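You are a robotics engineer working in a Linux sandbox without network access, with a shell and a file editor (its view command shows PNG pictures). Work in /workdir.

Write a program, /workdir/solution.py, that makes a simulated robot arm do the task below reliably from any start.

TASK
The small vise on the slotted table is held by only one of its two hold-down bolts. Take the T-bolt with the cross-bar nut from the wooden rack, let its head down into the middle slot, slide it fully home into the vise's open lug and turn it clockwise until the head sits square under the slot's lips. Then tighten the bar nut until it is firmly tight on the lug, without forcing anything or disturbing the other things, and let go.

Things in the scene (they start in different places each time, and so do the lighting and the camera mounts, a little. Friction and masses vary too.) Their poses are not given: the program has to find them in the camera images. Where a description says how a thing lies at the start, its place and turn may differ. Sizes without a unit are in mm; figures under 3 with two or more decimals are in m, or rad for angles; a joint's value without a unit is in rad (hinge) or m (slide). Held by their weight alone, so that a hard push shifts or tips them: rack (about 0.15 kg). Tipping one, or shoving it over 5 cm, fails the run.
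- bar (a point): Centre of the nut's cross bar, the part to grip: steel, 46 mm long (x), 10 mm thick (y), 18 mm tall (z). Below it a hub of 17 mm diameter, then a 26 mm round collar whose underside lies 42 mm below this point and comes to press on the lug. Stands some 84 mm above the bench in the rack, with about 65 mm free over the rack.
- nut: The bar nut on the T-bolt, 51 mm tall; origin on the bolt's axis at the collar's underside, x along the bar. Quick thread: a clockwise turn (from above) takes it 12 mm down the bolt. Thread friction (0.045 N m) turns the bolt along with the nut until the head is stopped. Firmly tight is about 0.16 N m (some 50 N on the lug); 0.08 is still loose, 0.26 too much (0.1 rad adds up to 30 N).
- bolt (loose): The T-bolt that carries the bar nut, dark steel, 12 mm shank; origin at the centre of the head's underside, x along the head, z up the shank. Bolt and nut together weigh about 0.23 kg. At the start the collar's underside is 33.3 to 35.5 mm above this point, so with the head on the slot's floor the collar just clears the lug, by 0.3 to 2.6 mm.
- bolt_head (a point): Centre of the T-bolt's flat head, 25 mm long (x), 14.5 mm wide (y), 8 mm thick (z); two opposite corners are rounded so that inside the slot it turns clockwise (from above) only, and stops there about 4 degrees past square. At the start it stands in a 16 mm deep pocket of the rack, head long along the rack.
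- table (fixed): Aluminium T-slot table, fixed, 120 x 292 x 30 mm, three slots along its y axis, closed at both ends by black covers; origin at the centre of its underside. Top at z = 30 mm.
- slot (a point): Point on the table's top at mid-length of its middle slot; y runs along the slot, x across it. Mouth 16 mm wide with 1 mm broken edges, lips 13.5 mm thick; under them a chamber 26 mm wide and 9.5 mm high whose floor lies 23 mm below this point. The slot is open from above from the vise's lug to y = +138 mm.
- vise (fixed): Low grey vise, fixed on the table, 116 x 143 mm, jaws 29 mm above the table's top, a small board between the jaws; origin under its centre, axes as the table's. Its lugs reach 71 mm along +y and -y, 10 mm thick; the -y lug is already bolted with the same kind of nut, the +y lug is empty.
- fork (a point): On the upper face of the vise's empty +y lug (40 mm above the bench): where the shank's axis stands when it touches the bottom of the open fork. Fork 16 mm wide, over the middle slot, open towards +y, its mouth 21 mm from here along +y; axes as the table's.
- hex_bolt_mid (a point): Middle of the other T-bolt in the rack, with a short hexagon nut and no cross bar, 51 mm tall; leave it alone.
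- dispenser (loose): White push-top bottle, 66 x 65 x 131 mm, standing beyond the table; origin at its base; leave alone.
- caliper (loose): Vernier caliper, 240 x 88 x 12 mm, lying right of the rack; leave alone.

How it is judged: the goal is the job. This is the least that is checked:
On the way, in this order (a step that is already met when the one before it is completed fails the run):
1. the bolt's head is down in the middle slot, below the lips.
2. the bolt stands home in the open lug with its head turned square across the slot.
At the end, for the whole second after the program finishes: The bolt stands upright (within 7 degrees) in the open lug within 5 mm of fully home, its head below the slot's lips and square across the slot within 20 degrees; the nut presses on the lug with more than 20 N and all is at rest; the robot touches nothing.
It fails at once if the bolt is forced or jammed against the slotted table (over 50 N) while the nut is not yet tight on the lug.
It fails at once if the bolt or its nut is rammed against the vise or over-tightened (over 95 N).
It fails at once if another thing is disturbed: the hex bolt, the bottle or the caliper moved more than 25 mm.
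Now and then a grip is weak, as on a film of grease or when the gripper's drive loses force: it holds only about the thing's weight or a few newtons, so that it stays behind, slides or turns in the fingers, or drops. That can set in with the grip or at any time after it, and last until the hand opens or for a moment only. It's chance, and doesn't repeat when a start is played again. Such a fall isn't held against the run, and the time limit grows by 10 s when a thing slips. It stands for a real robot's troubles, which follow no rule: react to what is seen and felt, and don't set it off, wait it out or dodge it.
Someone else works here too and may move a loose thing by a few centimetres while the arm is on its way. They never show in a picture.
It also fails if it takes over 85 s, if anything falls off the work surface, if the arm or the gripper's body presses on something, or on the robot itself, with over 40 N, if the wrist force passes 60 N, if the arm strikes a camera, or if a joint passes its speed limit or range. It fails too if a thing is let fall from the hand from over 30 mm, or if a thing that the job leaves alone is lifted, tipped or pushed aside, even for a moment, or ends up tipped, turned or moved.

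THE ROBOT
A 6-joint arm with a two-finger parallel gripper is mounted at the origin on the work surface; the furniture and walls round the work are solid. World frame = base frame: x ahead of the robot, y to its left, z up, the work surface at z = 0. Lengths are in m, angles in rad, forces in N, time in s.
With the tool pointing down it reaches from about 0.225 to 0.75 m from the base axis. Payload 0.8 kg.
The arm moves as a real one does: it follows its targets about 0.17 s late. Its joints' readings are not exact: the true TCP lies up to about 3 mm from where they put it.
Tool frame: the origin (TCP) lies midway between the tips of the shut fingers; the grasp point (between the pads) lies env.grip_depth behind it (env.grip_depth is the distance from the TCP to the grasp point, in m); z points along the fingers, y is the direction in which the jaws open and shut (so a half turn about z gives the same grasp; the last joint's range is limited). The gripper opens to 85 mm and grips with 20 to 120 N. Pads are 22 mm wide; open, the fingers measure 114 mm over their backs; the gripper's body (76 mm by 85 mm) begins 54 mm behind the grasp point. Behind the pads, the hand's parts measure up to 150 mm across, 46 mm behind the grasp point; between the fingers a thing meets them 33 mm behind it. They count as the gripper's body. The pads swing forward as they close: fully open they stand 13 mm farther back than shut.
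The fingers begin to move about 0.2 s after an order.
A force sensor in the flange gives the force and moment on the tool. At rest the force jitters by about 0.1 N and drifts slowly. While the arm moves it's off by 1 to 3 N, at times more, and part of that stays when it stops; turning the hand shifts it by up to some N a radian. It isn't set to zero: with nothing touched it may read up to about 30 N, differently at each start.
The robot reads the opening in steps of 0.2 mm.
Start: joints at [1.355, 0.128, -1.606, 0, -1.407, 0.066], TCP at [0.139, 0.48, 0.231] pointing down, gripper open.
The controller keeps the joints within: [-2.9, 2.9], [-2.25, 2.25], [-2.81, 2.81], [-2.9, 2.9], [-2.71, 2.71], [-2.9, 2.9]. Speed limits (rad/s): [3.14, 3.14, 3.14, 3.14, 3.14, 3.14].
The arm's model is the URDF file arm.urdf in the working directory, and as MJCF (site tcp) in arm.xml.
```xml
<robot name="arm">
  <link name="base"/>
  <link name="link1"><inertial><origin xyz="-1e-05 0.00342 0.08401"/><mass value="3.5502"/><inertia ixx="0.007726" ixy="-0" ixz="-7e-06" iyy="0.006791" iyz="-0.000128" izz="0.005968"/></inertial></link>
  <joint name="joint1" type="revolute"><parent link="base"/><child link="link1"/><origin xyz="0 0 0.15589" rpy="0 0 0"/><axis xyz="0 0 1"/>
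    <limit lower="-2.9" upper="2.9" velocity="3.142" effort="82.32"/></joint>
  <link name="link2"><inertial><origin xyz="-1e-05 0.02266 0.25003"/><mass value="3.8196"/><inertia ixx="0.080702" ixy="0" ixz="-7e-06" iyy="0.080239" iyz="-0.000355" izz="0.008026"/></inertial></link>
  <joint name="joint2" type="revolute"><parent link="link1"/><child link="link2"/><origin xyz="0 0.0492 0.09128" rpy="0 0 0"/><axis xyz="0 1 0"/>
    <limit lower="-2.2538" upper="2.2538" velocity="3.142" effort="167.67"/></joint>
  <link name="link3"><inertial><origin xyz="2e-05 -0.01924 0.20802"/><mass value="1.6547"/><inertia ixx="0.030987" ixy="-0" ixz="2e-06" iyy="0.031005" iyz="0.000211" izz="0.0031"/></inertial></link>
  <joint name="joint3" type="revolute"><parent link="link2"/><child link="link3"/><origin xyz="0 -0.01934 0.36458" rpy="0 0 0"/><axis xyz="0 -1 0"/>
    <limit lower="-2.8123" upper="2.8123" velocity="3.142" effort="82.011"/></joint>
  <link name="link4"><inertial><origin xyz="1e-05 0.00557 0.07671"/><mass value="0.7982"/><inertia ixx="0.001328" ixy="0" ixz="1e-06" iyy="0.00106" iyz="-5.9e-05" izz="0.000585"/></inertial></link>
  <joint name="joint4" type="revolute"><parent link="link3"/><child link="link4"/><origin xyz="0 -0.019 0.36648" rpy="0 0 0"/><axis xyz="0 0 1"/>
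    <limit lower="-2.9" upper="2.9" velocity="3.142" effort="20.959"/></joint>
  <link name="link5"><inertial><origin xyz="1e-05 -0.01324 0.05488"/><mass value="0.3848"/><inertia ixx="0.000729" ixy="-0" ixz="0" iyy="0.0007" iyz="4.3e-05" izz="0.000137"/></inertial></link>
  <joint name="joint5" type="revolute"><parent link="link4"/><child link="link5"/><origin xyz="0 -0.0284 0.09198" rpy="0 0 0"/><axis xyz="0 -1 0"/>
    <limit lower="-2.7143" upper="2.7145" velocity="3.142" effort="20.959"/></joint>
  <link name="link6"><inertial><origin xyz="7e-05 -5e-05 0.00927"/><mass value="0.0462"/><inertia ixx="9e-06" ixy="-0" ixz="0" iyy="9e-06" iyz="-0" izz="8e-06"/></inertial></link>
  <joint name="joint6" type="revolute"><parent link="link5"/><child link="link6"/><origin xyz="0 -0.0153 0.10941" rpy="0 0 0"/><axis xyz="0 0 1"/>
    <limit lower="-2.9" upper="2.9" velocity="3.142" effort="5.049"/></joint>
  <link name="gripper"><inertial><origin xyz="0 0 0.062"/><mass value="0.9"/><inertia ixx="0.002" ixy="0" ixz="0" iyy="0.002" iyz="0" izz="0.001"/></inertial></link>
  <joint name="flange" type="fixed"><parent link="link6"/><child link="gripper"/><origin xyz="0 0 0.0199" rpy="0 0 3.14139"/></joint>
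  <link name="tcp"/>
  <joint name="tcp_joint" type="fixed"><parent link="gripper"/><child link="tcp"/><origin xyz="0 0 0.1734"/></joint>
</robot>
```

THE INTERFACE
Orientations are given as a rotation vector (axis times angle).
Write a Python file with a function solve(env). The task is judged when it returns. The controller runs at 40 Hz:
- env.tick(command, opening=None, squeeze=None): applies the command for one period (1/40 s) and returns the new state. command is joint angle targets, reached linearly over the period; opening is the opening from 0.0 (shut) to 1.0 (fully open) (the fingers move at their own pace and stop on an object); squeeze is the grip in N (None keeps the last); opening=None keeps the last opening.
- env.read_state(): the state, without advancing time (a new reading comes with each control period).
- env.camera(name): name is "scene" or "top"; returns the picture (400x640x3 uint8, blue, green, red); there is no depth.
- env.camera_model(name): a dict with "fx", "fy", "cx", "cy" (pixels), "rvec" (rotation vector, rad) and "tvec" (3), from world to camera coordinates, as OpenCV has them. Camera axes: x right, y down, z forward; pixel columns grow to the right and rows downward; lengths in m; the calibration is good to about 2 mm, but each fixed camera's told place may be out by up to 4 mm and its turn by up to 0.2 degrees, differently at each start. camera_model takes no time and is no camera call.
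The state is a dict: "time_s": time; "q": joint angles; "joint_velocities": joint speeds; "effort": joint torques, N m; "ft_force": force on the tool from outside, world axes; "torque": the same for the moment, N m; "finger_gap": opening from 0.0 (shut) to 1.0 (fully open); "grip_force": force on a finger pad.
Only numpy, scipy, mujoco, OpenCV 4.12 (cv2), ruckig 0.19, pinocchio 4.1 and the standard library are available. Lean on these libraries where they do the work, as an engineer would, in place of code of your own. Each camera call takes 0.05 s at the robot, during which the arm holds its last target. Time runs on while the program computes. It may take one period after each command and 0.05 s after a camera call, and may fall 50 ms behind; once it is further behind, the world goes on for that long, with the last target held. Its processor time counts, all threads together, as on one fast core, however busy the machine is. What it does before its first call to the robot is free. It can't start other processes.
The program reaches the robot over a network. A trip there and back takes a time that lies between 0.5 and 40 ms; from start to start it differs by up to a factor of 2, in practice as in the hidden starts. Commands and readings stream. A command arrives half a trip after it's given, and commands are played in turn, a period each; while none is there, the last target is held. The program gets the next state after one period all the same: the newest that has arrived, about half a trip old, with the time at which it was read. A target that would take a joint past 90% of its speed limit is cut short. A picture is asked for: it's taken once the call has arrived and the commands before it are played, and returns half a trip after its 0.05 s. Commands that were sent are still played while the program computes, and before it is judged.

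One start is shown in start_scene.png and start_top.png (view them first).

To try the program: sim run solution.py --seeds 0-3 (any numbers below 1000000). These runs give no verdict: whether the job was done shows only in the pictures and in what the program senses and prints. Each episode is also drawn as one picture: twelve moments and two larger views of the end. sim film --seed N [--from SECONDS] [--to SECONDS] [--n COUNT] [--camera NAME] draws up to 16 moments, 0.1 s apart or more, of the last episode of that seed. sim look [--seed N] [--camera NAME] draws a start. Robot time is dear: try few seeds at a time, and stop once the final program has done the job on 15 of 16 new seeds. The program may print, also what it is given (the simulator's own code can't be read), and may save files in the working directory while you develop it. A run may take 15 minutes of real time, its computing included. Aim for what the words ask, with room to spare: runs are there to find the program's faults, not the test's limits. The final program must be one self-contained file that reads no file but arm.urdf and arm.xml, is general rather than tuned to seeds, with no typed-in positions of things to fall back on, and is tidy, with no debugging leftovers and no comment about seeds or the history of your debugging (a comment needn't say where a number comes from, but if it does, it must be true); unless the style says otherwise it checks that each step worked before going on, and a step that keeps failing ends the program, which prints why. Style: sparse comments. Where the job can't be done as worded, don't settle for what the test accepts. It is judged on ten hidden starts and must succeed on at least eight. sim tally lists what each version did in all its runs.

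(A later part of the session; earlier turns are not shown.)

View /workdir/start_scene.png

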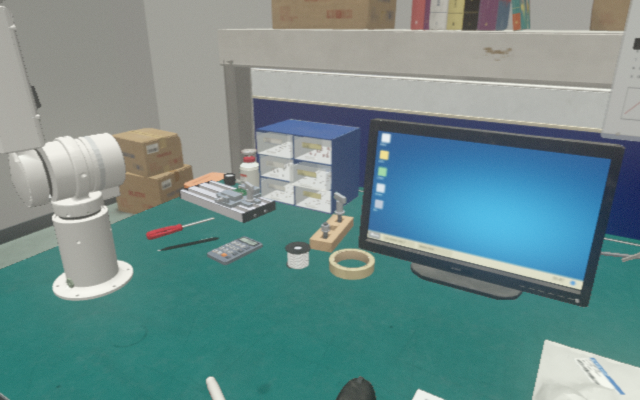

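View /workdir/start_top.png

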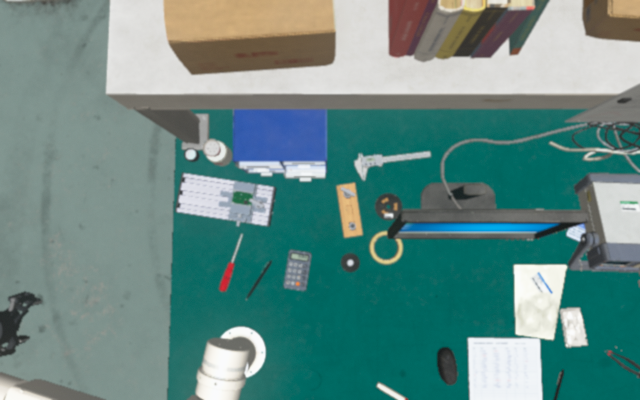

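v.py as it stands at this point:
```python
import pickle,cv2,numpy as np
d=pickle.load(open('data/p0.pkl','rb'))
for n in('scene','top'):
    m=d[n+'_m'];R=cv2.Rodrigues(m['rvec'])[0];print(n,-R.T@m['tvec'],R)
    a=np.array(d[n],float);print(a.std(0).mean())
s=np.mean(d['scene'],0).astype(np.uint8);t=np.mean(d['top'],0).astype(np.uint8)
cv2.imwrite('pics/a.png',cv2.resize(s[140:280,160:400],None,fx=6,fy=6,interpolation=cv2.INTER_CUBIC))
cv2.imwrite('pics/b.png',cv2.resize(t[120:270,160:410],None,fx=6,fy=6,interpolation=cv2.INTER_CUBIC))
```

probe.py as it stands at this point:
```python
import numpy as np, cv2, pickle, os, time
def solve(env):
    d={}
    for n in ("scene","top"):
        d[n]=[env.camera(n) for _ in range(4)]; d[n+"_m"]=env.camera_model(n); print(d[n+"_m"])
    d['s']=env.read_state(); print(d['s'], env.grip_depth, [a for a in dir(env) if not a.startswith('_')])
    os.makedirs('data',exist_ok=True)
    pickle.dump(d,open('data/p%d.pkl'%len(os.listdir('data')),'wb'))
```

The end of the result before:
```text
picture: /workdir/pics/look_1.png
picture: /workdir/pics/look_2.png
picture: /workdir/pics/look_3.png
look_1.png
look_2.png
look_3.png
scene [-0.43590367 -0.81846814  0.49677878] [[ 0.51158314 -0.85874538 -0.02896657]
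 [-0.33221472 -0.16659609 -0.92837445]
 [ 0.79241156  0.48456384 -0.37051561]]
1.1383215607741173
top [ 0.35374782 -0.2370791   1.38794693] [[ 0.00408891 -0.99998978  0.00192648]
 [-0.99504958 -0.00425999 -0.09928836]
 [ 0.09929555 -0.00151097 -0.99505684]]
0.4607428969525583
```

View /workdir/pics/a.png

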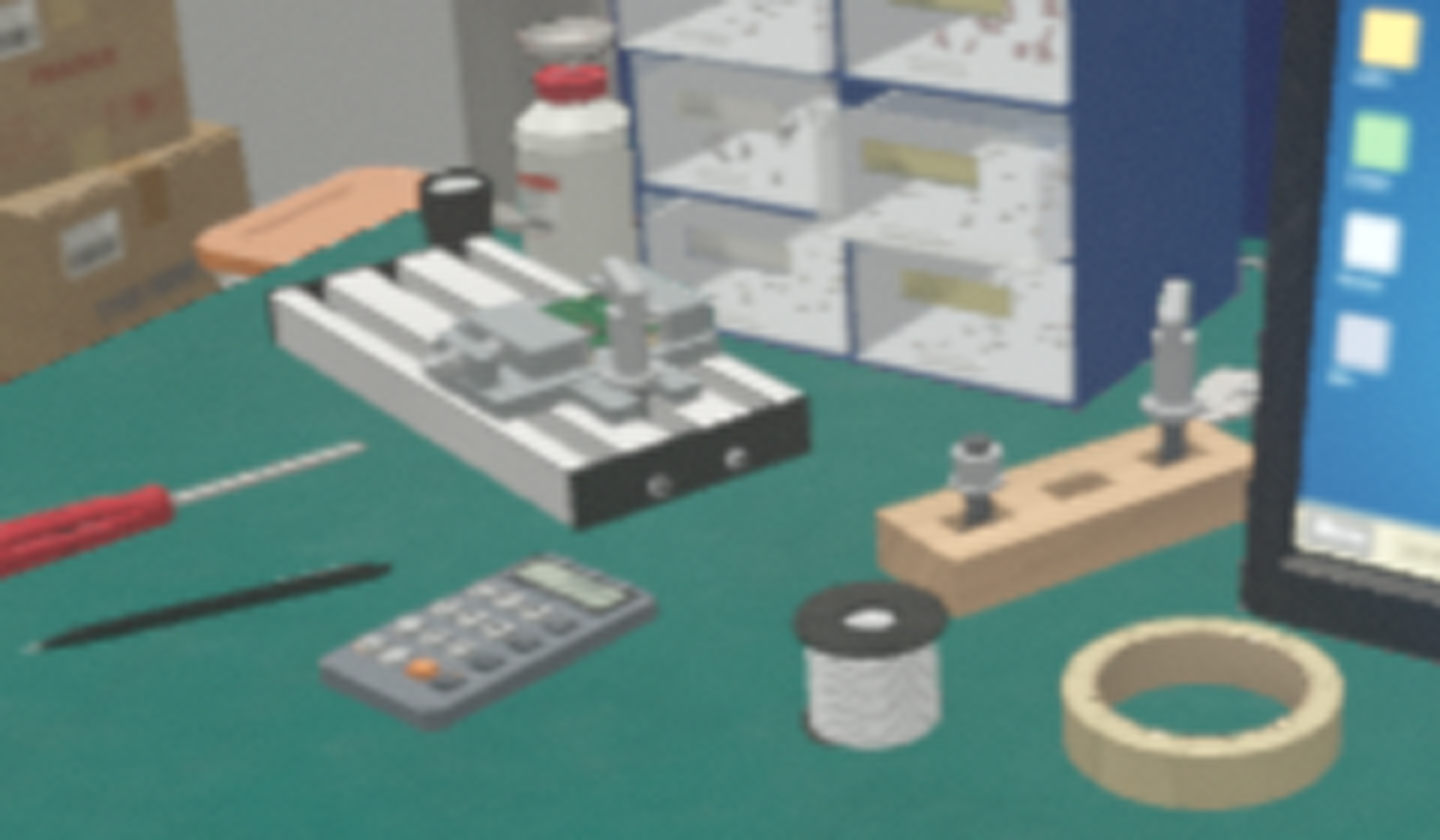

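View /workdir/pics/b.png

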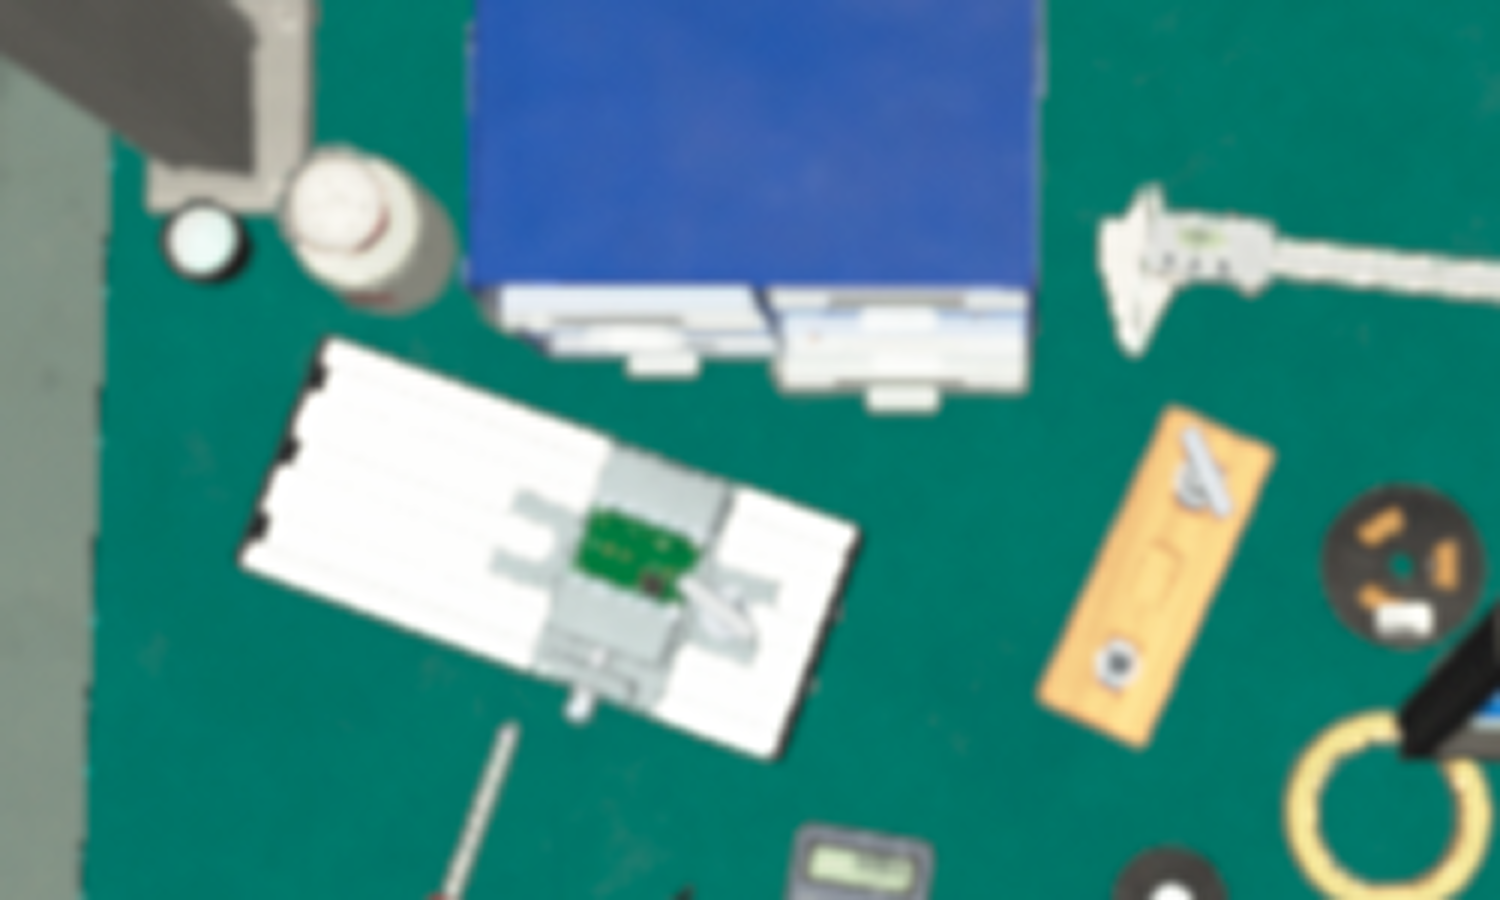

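```bash
cd /workdir; for s in 4 5 6 7 8 9 10 11 12; do sim look --seed $s >/dev/null; done; python -c "
import cv2;print(cv2.imread('pics/look_1.png').shape)"; sim look --seed 1 --camera top; sim look --seed 1 --camera foo; ls pics
```

View /workdir/pics/look_2.png

```text
(400, 640, 3)
picture: /workdir/pics/look_13.png
a.png
b.png
look_1.png
look_10.png
look_11.png
look_12.png
look_13.png
look_2.png
look_3.png
look_4.png
look_5.png
look_6.png
look_7.png
look_8.png
look_9.png
refused: cameras: scene, top
```

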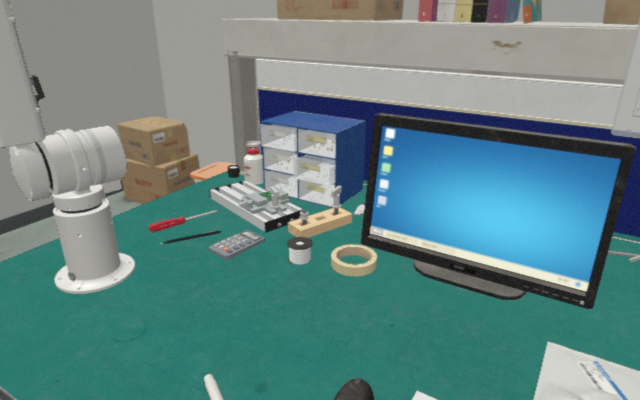

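```bash
cd /workdir; rm pics/look*; sed -i 's/; print(d\[n+"_m"\])//; s/; print(d\[.s.\].*$//' probe.py; sed -i "s/    pickle.dump.*/    k=len(os.listdir('data')); print(k); pickle.dump(d,open('data\/p%d.pkl'%k,'wb'))/" probe.py; cat probe.py; sim run probe.py --seeds 1-15 | grep -v peaks | tr '\n' ' '; ls data
cat > v.py <<'E'
import pickle,cv2,numpy as np,glob
def rect(im,m,z,x0,x1,y0,y1,res):
    xs=np.arange(x1,x0,-res);ys=np.arange(y1,y0,-res)
    X,Y=np.meshgrid(xs,ys,indexing='ij');P=np.stack([X,Y,X*0+z],-1)
    c=P@cv2.Rodrigues(m['rvec'])[0].T+m['tvec']
    return cv2.remap(im,(c[...,0]/c[...,2]*m['fx']+m['cx']).astype('f'),(c[...,1]/c[...,2]*m['fy']+m['cy']).astype('f'),cv2.INTER_CUBIC)
T=[];S=[]
for k in range(16):
    d=pickle.load(open(f'data/p{k}.pkl','rb'))
    T.append(rect(np.mean(d['top'],0).astype('u1'),d['top_m'],.03,.2,.6,-.45,.25,.0014))
    S.append(cv2.resize(np.mean(d['scene'],0).astype('u1')[150:275,170:400],None,fx=2.2,fy=2.2,interpolation=cv2.INTER_CUBIC))
g=lambda L:np.vstack([np.hstack(L[i:i+4]) for i in range(0,16,4)])
cv2.imwrite('pics/a.png',g(T));cv2.imwrite('pics/b.png',g(S))
E
python v.py
```

View /workdir/pics/a.png

View /workdir/pics/b.png

```text
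import numpy as np, cv2, pickle, os, time
def solve(env):
    d={}
    for n in ("scene","top"):
        d[n]=[env.camera(n) for _ in range(4)]; d[n+"_m"]=env.camera_model(n)
    d['s']=env.read_state()
    os.makedirs('data',exist_ok=True)
    k=len(os.listdir('data')); print(k); pickle.dump(d,open('data/p%d.pkl'%k,'wb'))
seed 1: ran (1.81 s)   printed:     3 seed 2: ran (1.87 s)   printed:     2 seed 3: ran (1.81 s)   printed:     1 seed 4: ran (1.81 s)   printed:     4 seed 5: ran (1.84 s)   printed:     5 seed 6: ran (1.83 s)   printed:     8 seed 7: ran (1.83 s)   printed:     6 seed 8: ran (1.79 s)   printed:     7 seed 9: ran (1.87 s)   printed:     9 seed 10: ran (1.83 s)   printed:     10 seed 11: ran (1.8 s)   printed:     12 seed 12: ran (1.82 s)   printed:     11 seed 13: ran (1.84 s)   printed:     13 seed 14: ran (1.81 s)   printed:     14 seed 15: ran (1.81 s)   printed:     15 15 run p0.pkl
p1.pkl
p10.pkl
p11.pkl
p12.pkl
p13.pkl
p14.pkl
p15.pkl
p2.pkl
p3.pkl
p4.pkl
p5.pkl
p6.pkl
p7.pkl
p8.pkl
p9.pkl
```

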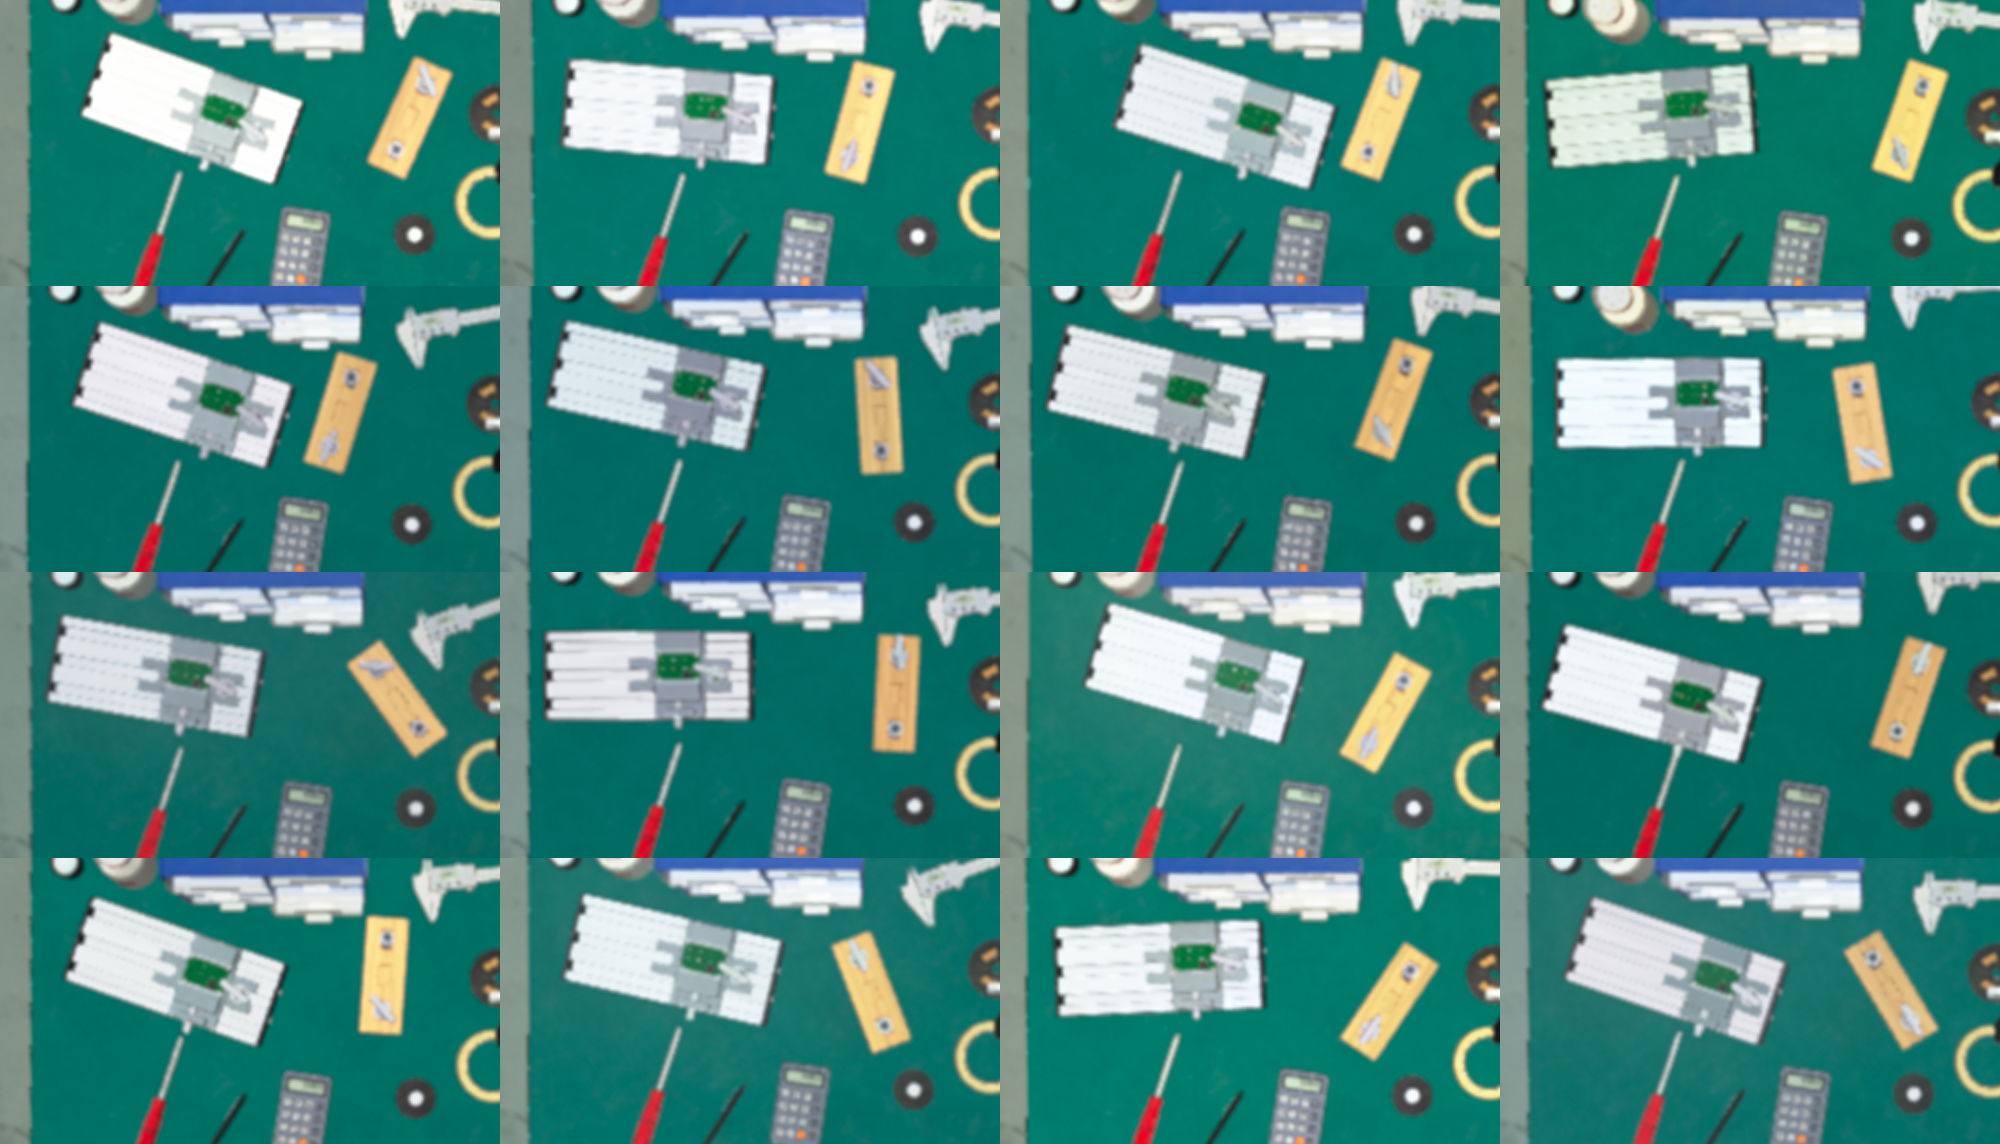

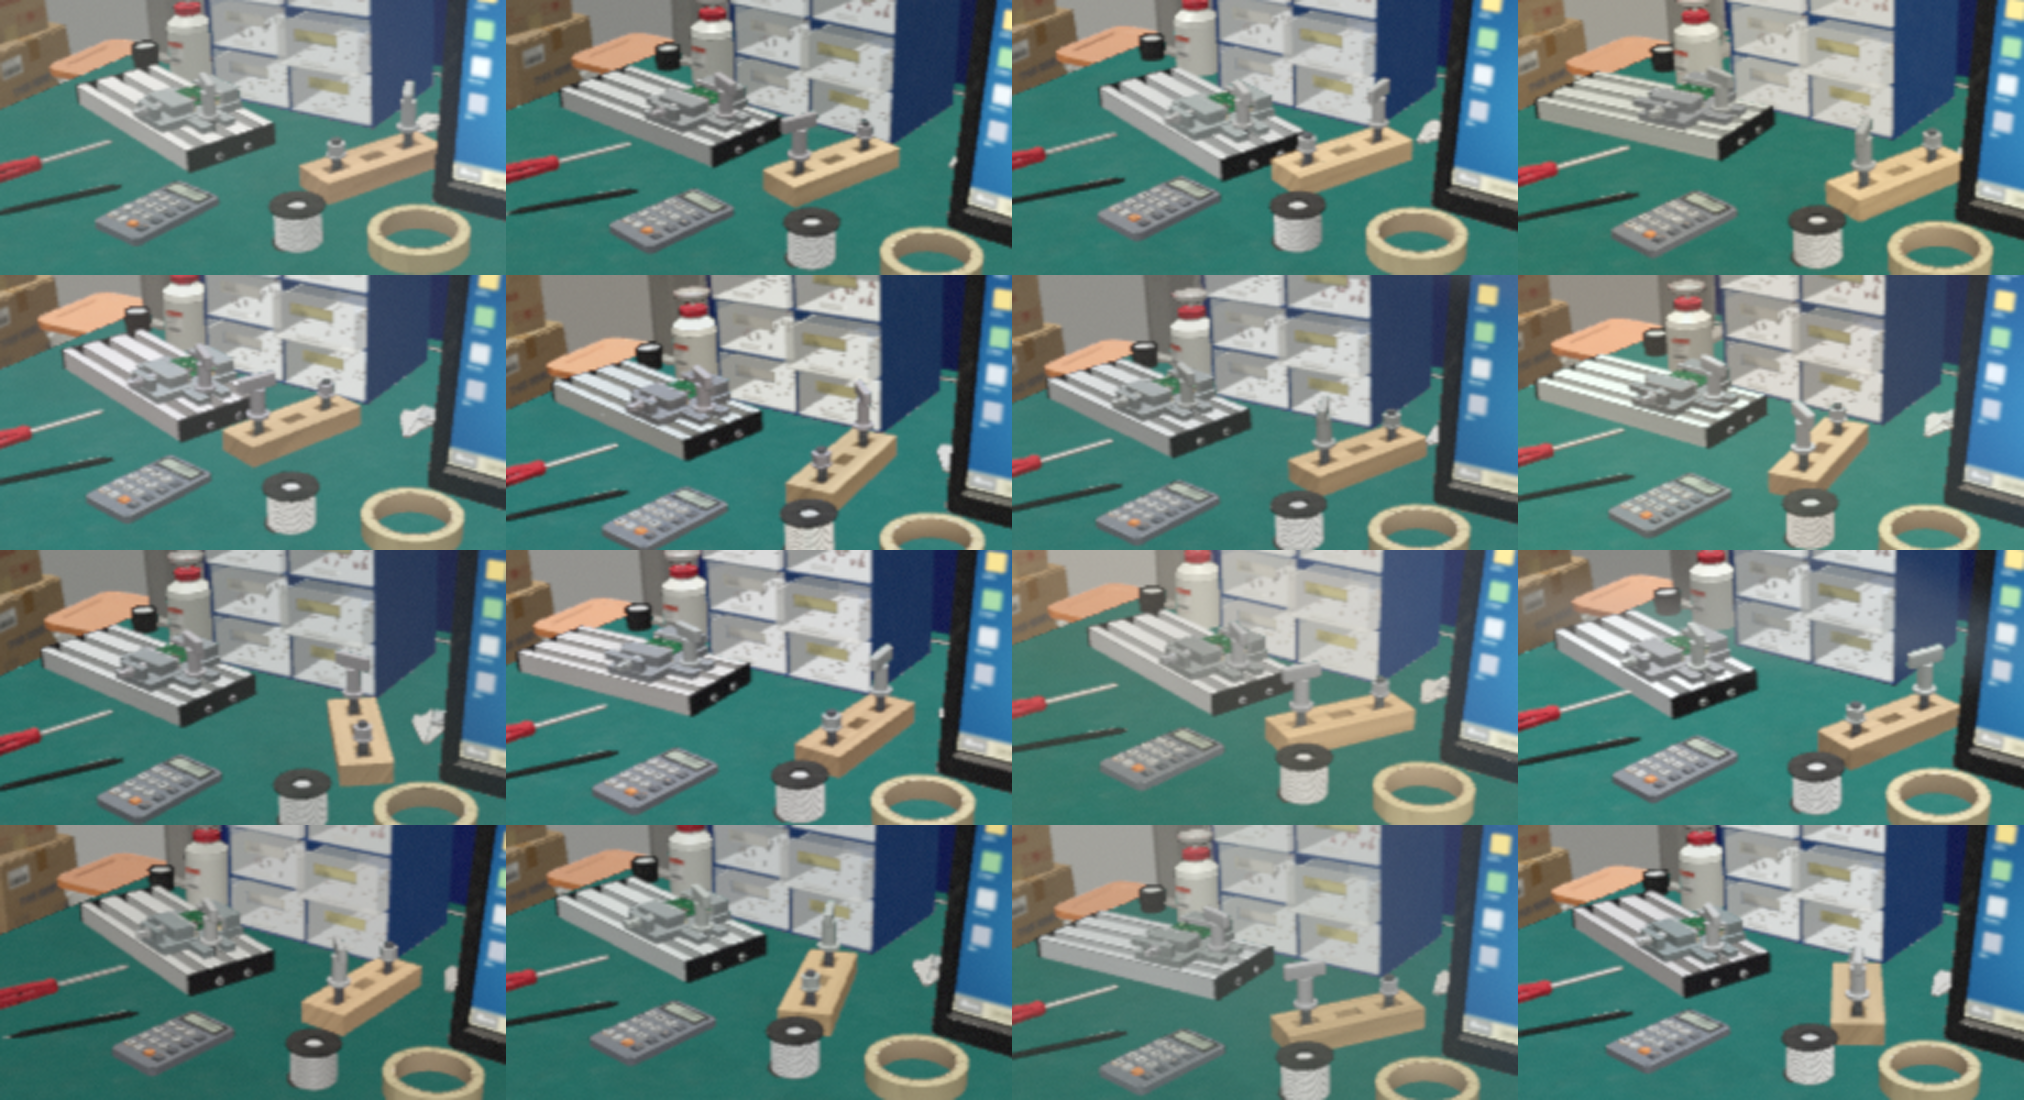

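```bash
cd /workdir; cat > v2.py <<'E'
import pickle,cv2,numpy as np
exec(open('v.py').read().split('T=[]')[0])
T=[];B=[]
for k in range(16):
    d=pickle.load(open(f'data/p{k}.pkl','rb'));im=np.mean(d['top'],0).astype('f')
    r=rect(im,d['top_m'],.024,.2,.6,-.42,-.05,.001)
    m=((r[...,2]-r[...,0]>45)&(r[...,2]>r[...,1])&(r[...,1]>r[...,0]+20)).astype('u1')
    cs=cv2.findContours(m,cv2.RETR_EXTERNAL,cv2.CHAIN_APPROX_NONE)[0];c=max(cs,key=cv2.contourArea);R=cv2.minAreaRect(c)
    x,y=.6-R[0][1]*.001,-.05-R[0][0]*.001;print(k,round(x,3),round(y,3),np.round(R[1],1),np.round(np.median(r[m>0],0)),np.round(np.median(r.reshape(-1,3),0)))
    t=np.clip(rect(im,d['top_m'],.024,x-.1,x+.09995,y-.07,y+.06995,.0005),0,255).astype('u1');T.append(t);B.append(cv2.cvtColor(t[...,0],cv2.COLOR_GRAY2BGR))
cv2.imwrite('pics/a.png',np.vstack([np.hstack(T[:7]),np.hstack(B[:7]),np.hstack(T[7:14])]))
d=pickle.load(open(f'data/p9.pkl','rb'))
cv2.imwrite('pics/b.png',np.vstack([cv2.resize(d['top'][0][160:240,170:290],None,fx=10,fy=10,interpolation=cv2.INTER_NEAREST),cv2.resize(d['scene'][0][165:235,175:295],None,fx=10,fy=10,interpolation=cv2.INTER_NEAREST)]))
E
python v2.py
```

View /workdir/pics/a.png

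View /workdir/pics/b.png

```text
0 0.436 -0.323 [ 59.7 164.2] [138. 209. 246.] [106. 120.   0.]
1 0.43 -0.253 [ 59.5 164.5] [148. 223. 250.] [108. 119.   0.]
2 0.434 -0.283 [ 59.4 164.1] [141. 220. 248.] [108. 118.   1.]
3 0.432 -0.324 [ 59.1 163.3] [129. 223. 247.] [100. 120.   0.]
4 0.424 -0.226 [ 57.9 161.2] [121. 182. 224.] [ 99. 107.   0.]
5 0.42 -0.28 [160.9  57.7] [126. 183. 217.] [101. 107.   0.]
6 0.442 -0.301 [ 58.3 162.4] [117. 186. 230.] [101. 110.   0.]
7 0.409 -0.257 [162.3  58.4] [139. 199. 236.] [105. 113.   0.]
8 0.423 -0.306 [161.8  58.2] [129. 189. 228.] [100. 107.  22.]
9 0.431 -0.305 [ 57.9 162. ] [118. 178. 225.] [100. 108.   0.]
10 0.404 -0.289 [ 59.4 163.3] [136. 219. 246.] [111. 124.  32.]
11 0.425 -0.321 [ 57.6 161.6] [116. 177. 221.] [ 97. 106.   0.]
12 0.437 -0.287 [ 59.7 163.7] [140. 217. 248.] [103. 114.   0.]
13 0.413 -0.269 [162.7  58.7] [131. 204. 237.] [108. 116.  25.]
14 0.4 -0.295 [ 58.6 162.6] [131. 211. 242.] [109. 124.   0.]
15 0.416 -0.297 [160.9  57.2] [128. 185. 220.] [109. 115.  27.]
```

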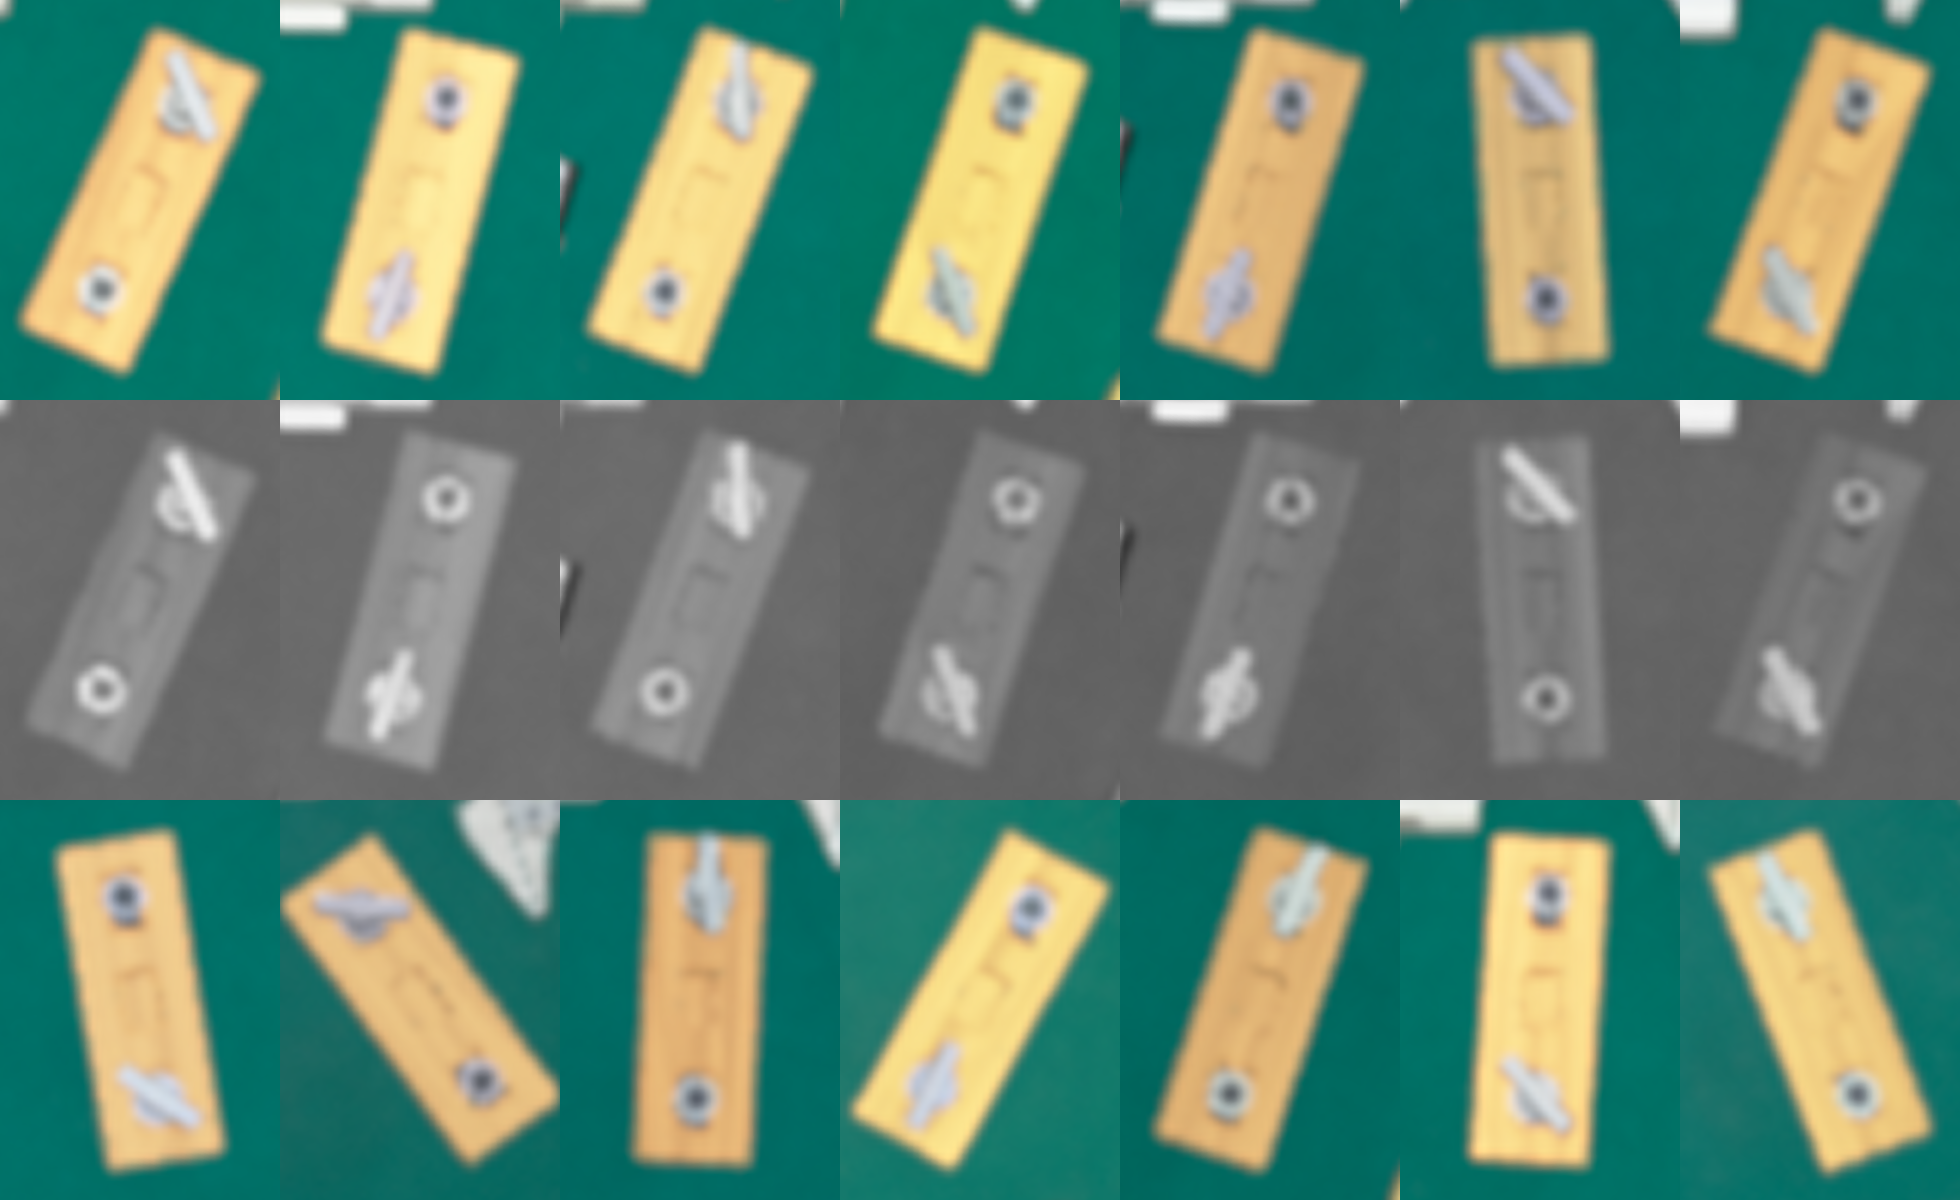

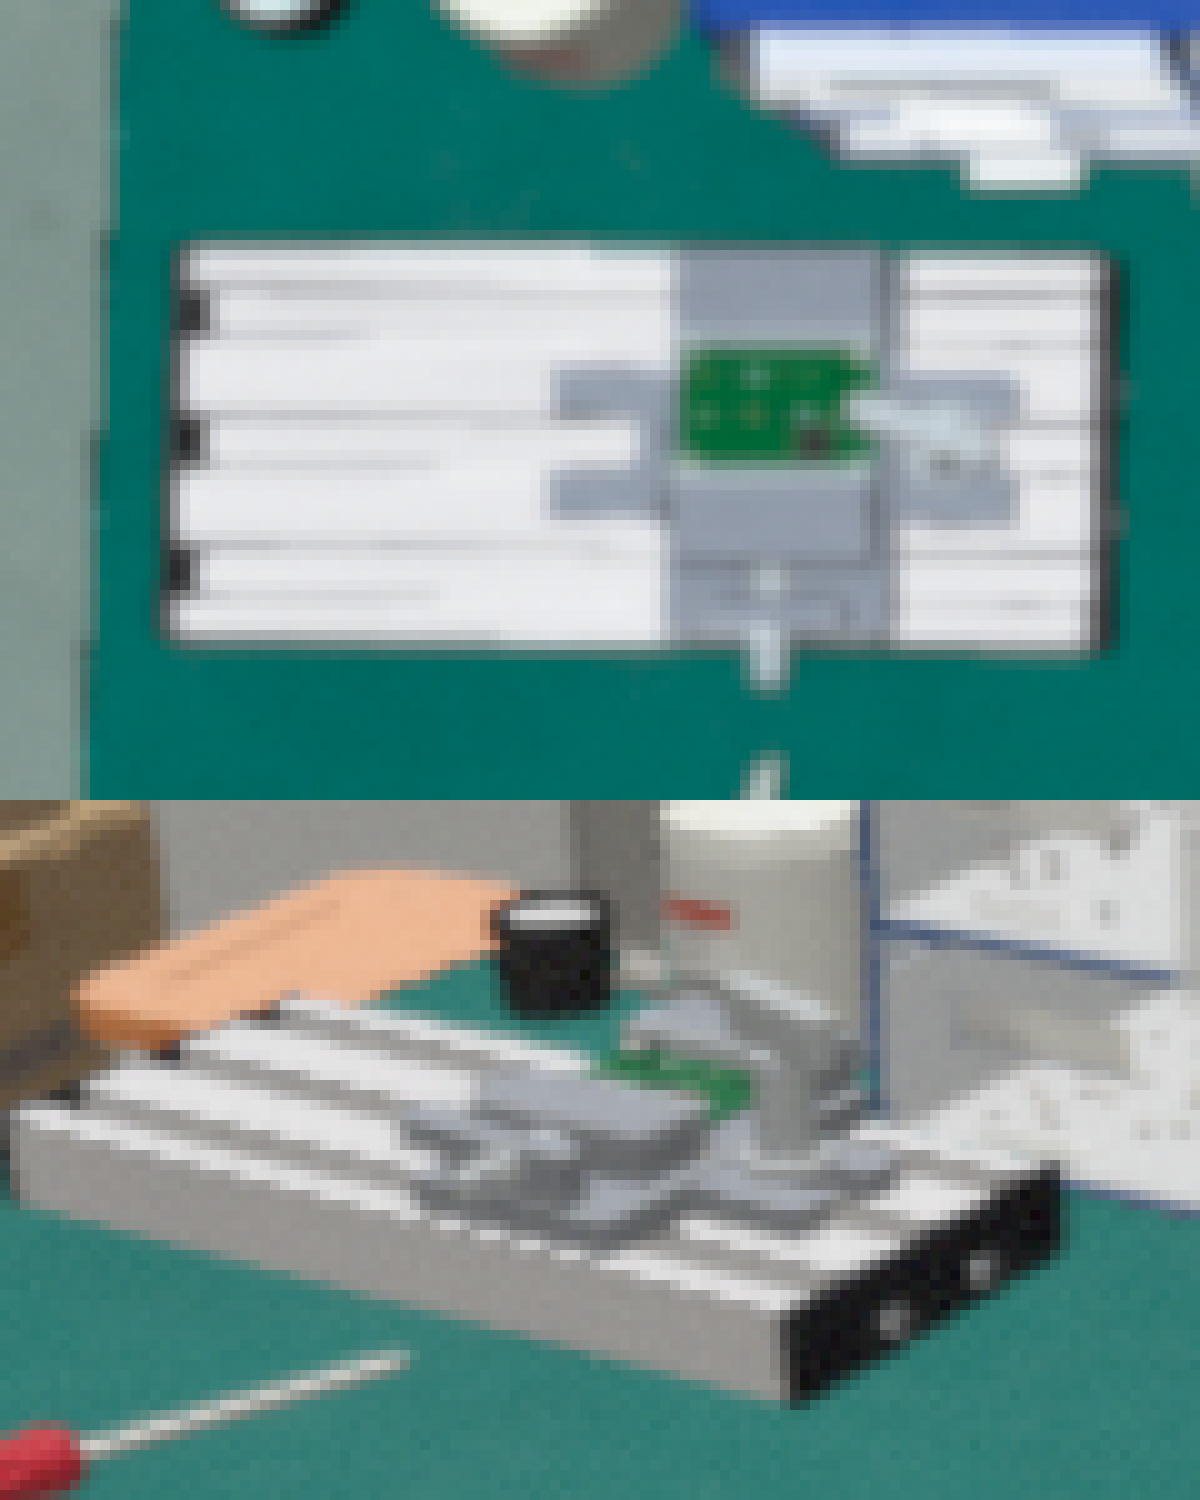

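```bash
cd /workdir; cat > vis.py <<'E'
import cv2
import numpy as np
from scipy.optimize import least_squares
from scipy.special import ndtr

TABLE_TOP, LUG_TOP, RACK_TOP, BAR_Z = 0.030, 0.040, 0.024, 0.084
POCKET = 0.050
class Failure(Exception): pass

def unit(a):
    return np.array([np.cos(a), np.sin(a)])

def wrap(a, period=np.pi):
    return (a + period / 2) % period - period / 2

class View:
    def __init__(self, image, model):
        self.image = image
        self.K = np.array([[model["fx"], 0, model["cx"]], [0, model["fy"], model["cy"]], [0, 0, 1]])
        self.R = cv2.Rodrigues(np.asarray(model["rvec"], float))[0]
        self.t = np.asarray(model["tvec"], float).ravel()
        self.eye = -self.R.T @ self.t

    def project(self, points):
        c = (np.asarray(points) @ self.R.T + self.t) @ self.K.T
        return c[..., :2] / c[..., 2:]

    def on_plane(self, pixels, z):
        rays = np.c_[pixels, np.ones(len(pixels))] @ np.linalg.inv(self.K).T @ self.R
        return self.eye[:2] + rays[:, :2] * (z - self.eye[2]) / rays[:, 2:]

    def plan(self, z, centre, half, step, yaw=0.0):
        """The picture resampled on a level plane; rows run along yaw. Returns colours and places."""
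        a, b = (np.arange(-round(h / step), round(h / step) + 1) * step for h in half)
        xy = centre + a[:, None, None] * unit(yaw) + b[None, :, None] * unit(yaw + np.pi / 2)
        uv = self.project(np.dstack([xy, np.full(xy.shape[:2], z)])).astype(np.float32)
        return cv2.remap(self.image, uv, None, cv2.INTER_LINEAR), xy

    def patch(self, z, centre, yaw, half):
        """Pixels and colours inside a level rectangle."""
        u0, v0 = self.project([*centre, z]).astype(int)
        r = int(np.hypot(*half) * self.K[0, 0] / (self.eye[2] - z)) + 4
        v, u = np.mgrid[max(v0 - r, 0):min(v0 + r, self.image.shape[0]), max(u0 - r, 0):min(u0 + r, self.image.shape[1])]
        pixels = np.c_[u.ravel(), v.ravel()]
        pixels = pixels[(np.abs(local(self.on_plane(pixels, z), centre, yaw)) < half).all(1)]
        return pixels, self.image[pixels[:, 1], pixels[:, 0]]

def local(xy, centre, yaw):
    return (xy - centre) @ np.c_[unit(yaw), unit(yaw + np.pi / 2)]

def soft_box(xy, centre, yaw, size, blur):
    d, h = local(xy, centre, yaw), np.asarray(size) / 2
    return (ndtr((h - d) / blur) - ndtr((-h - d) / blur)).prod(1)

def soft_disc(xy, centre, radius, blur):
    return ndtr((radius - np.linalg.norm(xy - centre, axis=1)) / blur)

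def fit_shapes(shapes, values, start, scale):
    """Fits the parameters of blurred shapes of unknown brightness. Returns them and the share left unexplained."""
    def residual(p):
        A = np.column_stack([np.ones(len(values)), *shapes(start + p * scale)])
        return A @ np.linalg.lstsq(A, values, rcond=None)[0] - values
    start, scale = np.asarray(start, float), np.asarray(scale, float)
    fit = least_squares(residual, np.zeros(len(start)), method="lm", max_nfev=120, xtol=1e-3, ftol=1e-4)
    return start + fit.x * scale, np.std(fit.fun) / np.std(values)

def match_box(mask, xy, step, size):
    """Best place and turn of a filled rectangle with an empty rim, and its score (1 is perfect)."""
    n = int(np.hypot(*size) / 2 / step) + 5
    grid = np.mgrid[-n:n + 1, -n:n + 1].reshape(2, -1).T * step
    best = (-np.inf,)
    for yaw in np.radians(np.arange(-90, 90, 5)):
        inner = soft_box(grid, 0, yaw, size, step / 2)
        rim = soft_box(grid, 0, yaw, np.add(size, 6 * step), step / 2) - inner
        kernel = (inner / inner.sum() - rim / rim.sum()).reshape(2 * n + 1, -1).astype(np.float32)
        score = cv2.filter2D(mask.astype(np.float32), -1, kernel, borderType=cv2.BORDER_CONSTANT)
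        i = np.unravel_index(score.argmax(), score.shape)
        if score[i] > best[0]:
            best = (score[i], xy[i], yaw)
    return best

REACH = (np.array([0.35, 0.0]), (0.35, 0.6))

def find_table(view):
    """The vise's centre on the middle slot, and the yaw of the table's x axis."""
    colour, xy = view.plan(TABLE_TOP, *REACH, 0.005)
    grey = (colour.min(2) > 110) & (np.ptp(colour, axis=2) < 45)
    score, centre, yaw = match_box(grey, xy, 0.005, (0.120, 0.288))
    if score < 0.5:
        raise Failure("the slotted table is not in sight")
    red = view.plan(TABLE_TOP, centre, (0.05, 0.13), 0.005, yaw)[0][..., 2].mean(0)
    if red[:26].mean() > red[27:].mean():
        yaw += np.pi
    for _ in range(2):
        pixels, colour = view.patch(TABLE_TOP, centre, yaw, (0.072, 0.135))
        xy = view.on_plane(pixels, TABLE_TOP)
        d = local(xy, centre, yaw)
        edge = (np.abs(d[:, 0]) > 0.048) & ((d[:, 1] > 0.01) | (d[:, 1] < -0.1))
        p, misfit = fit_shapes(lambda p: [soft_box(xy[edge], centre + p[0] * unit(yaw), p[1], (p[2], 1), p[3])],
                               colour[edge, 2], [0, yaw, 0.12, 0.002], [1e-3, 1e-2, 1e-3, 1e-3])
        centre, yaw = centre + p[0] * unit(yaw), p[1]
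    along = unit(yaw + np.pi / 2)
    colour, xy = view.plan(LUG_TOP, centre, (0.018, 0.135), 0.001, yaw)
    profile = np.r_[colour[:6, :, 2], colour[-6:, :, 2]].mean(0)
    slope = np.gradient(cv2.GaussianBlur(profile[None], (0, 0), 1.5)[0])
    ends = np.maximum(slope[142:], 0) * np.maximum(-slope[:-142], 0)
    i = np.arange(len(ends))
    i = i[np.abs(i - ends.argmax()) < 4]
    shift = (np.average(i, weights=ends[i]) + 71 - 135) * 0.001
    return centre + shift * along, wrap(yaw, 2 * np.pi), (score, misfit, p[2:], shift, ends.max())

def find_rack(view):
    colour, xy = view.plan(RACK_TOP, *REACH, 0.005)
    b, g, r = np.moveaxis(colour, 2, 0)
    score, centre, yaw = match_box((r > b + 45) & (g > b + 20) & (r > g - 5), xy, 0.005, (0.160, 0.056))
    if score < 0.55:
        raise Failure("the rack is not in sight")
    for _ in range(2):
        pixels, colour = view.patch(RACK_TOP, centre, yaw, (0.090, 0.038))
        xy = view.on_plane(pixels, RACK_TOP)
        d = np.abs(local(xy, centre, yaw))
        edge = (d[:, 0] > 0.074) | (d[:, 1] > 0.021)
        p, misfit = fit_shapes(lambda p: [soft_box(xy[edge], p[:2], p[2], p[3:5], p[5])], colour[edge, 2] - colour[edge, 0],
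                               [*centre, yaw, 0.16, 0.056, 0.002], [1e-3, 1e-3, 1e-2, 1e-3, 1e-3, 1e-3])
        centre, yaw = p[:2], p[2]
    return centre, yaw, (score, misfit, p[3:])

def fit_bar(view, centre, z):
    """Place and turn of a bar nut standing near centre with its bar at height z, and the misfit."""
    pixels, colour = view.patch(z, centre, 0, (0.031, 0.031))
    top, collar, rack = (view.on_plane(pixels, h) for h in (z + 0.007, z - 0.038, RACK_TOP))
    near = np.linalg.norm(top - centre, axis=1) < 0.031
    top, collar, colour = top[near], collar[near], colour[near]
    steel = colour[:, 0] - 0.12 * colour[:, 2]
    def shapes(p):
        bar = soft_box(top, p[:2], p[2], (0.046, 0.010), p[5])
        return bar, (1 - bar) * soft_disc(collar, p[3:5], 0.013, p[5])
    yaws = np.radians(np.arange(0, 180, 10))
    yaw = max(yaws, key=lambda a: soft_box(top, centre, a, (0.046, 0.010), 0.003) @ steel)
    p, misfit = fit_shapes(shapes, steel, [*centre, yaw, *centre, 0.002], [1e-3, 1e-3, 3e-2, 1e-3, 1e-3, 1e-3])
    return p[:2], p[2], misfit, p[3:5], p[5]
E
cat > t.py <<'E'
from vis import *
import pickle,time
np.set_printoptions(precision=2,suppress=True,linewidth=200)
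for k in range(16):
    d=pickle.load(open(f'data/p{k}.pkl','rb'));v=View(np.mean(d['top'],0).astype('f'),d['top_m'])
    t=time.process_time();c,y,i=find_table(v);t1=time.process_time();rc,ry,j=find_rack(v);t2=time.process_time()
    f=[(*fit_bar(v,rc+s*POCKET*unit(ry),BAR_Z),s) for s in(1,-1)];f.sort(key=lambda a:a[2]);b=f[0]
    print(k,c*1e3,'%.1f'%np.degrees(y),np.array([i[0],i[1],*i[2]*1e3,i[3]*1e3,i[4]]),'| %.1f'%np.degrees(ry),np.array([j[0],j[1],*j[2]*1e3]),'|',local(b[0],rc,ry)*1e3,local(b[3],rc,ry)*1e3,'%.1f %.2f %.2f %.1f'%(np.degrees(wrap(b[1]-ry)),b[2],f[1][2],b[4]*1e3))
print(t1-t,t2-t1,time.process_time()-t2)
E
OMP_NUM_THREADS=1 python t.py
```

```text
0 [432.78 -62.57] -19.7 [  0.77   0.04 125.12   2.52 -45.89  48.91] | -24.4 [  0.73   0.09 166.32  61.63   2.72] | [50.3   0.22] [49.42  1.27] 48.6 0.17 0.39 2.2
1 [439.61 -40.71] -5.0 [  0.79   0.09 124.1    2.84 -55.97  66.15] | -15.1 [  0.74   0.1  166.5   61.94   2.61] | [-50.3    0.29] [-50.05  -0.25] -5.0 0.32 0.51 2.1
2 [ 421.64 -113.25] -17.7 [  0.77   0.06 123.97   2.86 -49.95  63.51] | -21.1 [  0.74   0.12 166.07  61.94   2.82] | [51.08  0.88] [50.68  0.61] 24.4 0.20 0.44 2.3
3 [442.3  -16.83] 4.3 [  0.79   0.11 123.85   2.87 -56.81  85.68] | -19.1 [  0.74   0.06 165.6   61.35   2.71] | [-49.39  -0.63] [-50.42  -0.63] 38.5 0.25 0.48 2.2
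4 [429.82 -60.3 ] -18.1 [  0.77   0.05 123.39   2.8  -58.9  115.63] | -17.4 [  0.73   0.07 164.06  60.46   3.05] | [-49.84   0.43] [-49.62   0.52] -5.3 0.15 0.46 2.3
5 [448.08 -23.87] -12.8 [  0.78   0.08 123.51   2.95 -55.16  88.31] | 3.3 [  0.73   0.1  164.01  60.76   3.17] | [50.23 -0.81] [49.29  1.34] 40.6 0.18 0.57 2.0
6 [440.99 -14.28] -14.1 [  0.79   0.07 123.58   2.79 -45.11  88.56] | -20.2 [  0.75   0.06 165.06  60.36   3.03] | [-50.26  -1.  ] [-50.63  -0.7 ] 48.5 0.14 0.54 2.3
7 [437.15 -30.04] 0.2 [  0.79   0.09 124.44   2.81 -55.04 154.46] | 9.3 [  0.75   0.07 165.29  61.33   3.01] | [-50.07  -0.23] [-50.61  -0.19] 47.8 0.17 0.59 2.2
8 [445.4  -18.23] -10.2 [  0.81   0.08 122.6    2.85 -54.09  78.67] | 35.9 [  0.74   0.09 164.21  60.71   3.08] | [51.24 -0.31] [49.57  0.94] 49.9 0.15 0.52 2.4
9 [455.42  -3.94] -0.1 [  0.79   0.12 124.47   2.93 -48.94 100.14] | -2.9 [  0.74   0.13 164.43  60.46   3.23] | [50.9  -0.29] [50.8   0.47] 7.4 0.15 0.48 2.2
10 [442.15 -79.48] -16.3 [  0.77   0.06 123.17   2.57 -62.09  30.1 ] | -29.1 [  0.74   0.07 164.55  60.86   2.72] | [-49.83  -0.53] [-49.92   0.11] 2.2 0.16 0.46 2.1
11 [414.33 -19.51] -15.6 [  0.8    0.05 123.83   2.85 -61.54  76.14] | -18.6 [  0.76   0.14 164.26  60.48   3.19] | [50.72 -0.13] [50.69 -0.06] -5.4 0.10 0.48 2.4
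12 [425.85 -38.95] -19.3 [  0.8    0.05 123.58   2.8  -46.14 110.01] | -4.0 [  0.72   0.09 165.97  61.55   2.64] | [-48.79   0.32] [-49.34   0.29] 45.1 0.21 0.53 2.2
13 [447.01 -36.99] -13.3 [  0.77   0.06 123.15   2.69 -48.77  71.49] | 21.0 [  0.75   0.12 164.14  60.54   3.04] | [50.03 -0.43] [50.51 -0.26] 6.5 0.14 0.39 2.4
14 [448.93 -26.81] 2.3 [  0.76   0.11 124.35   2.83 -56.85  61.92] | -34.0 [  0.76   0.06 165.35  60.86   2.85] | [-50.23  -0.45] [-50.08  -0.14] -1.6 0.13 0.45 2.1
15 [422.36 -53.25] -18.8 [  0.79   0.05 122.6    2.7  -60.78 100.21] | 31.2 [  0.71   0.08 163.88  60.37   3.1 ] | [-50.44  -0.44] [-50.41  -0.18] -1.7 0.16 0.44 2.3
0.35411985 0.3534759130000005 0.3459996909999994
```

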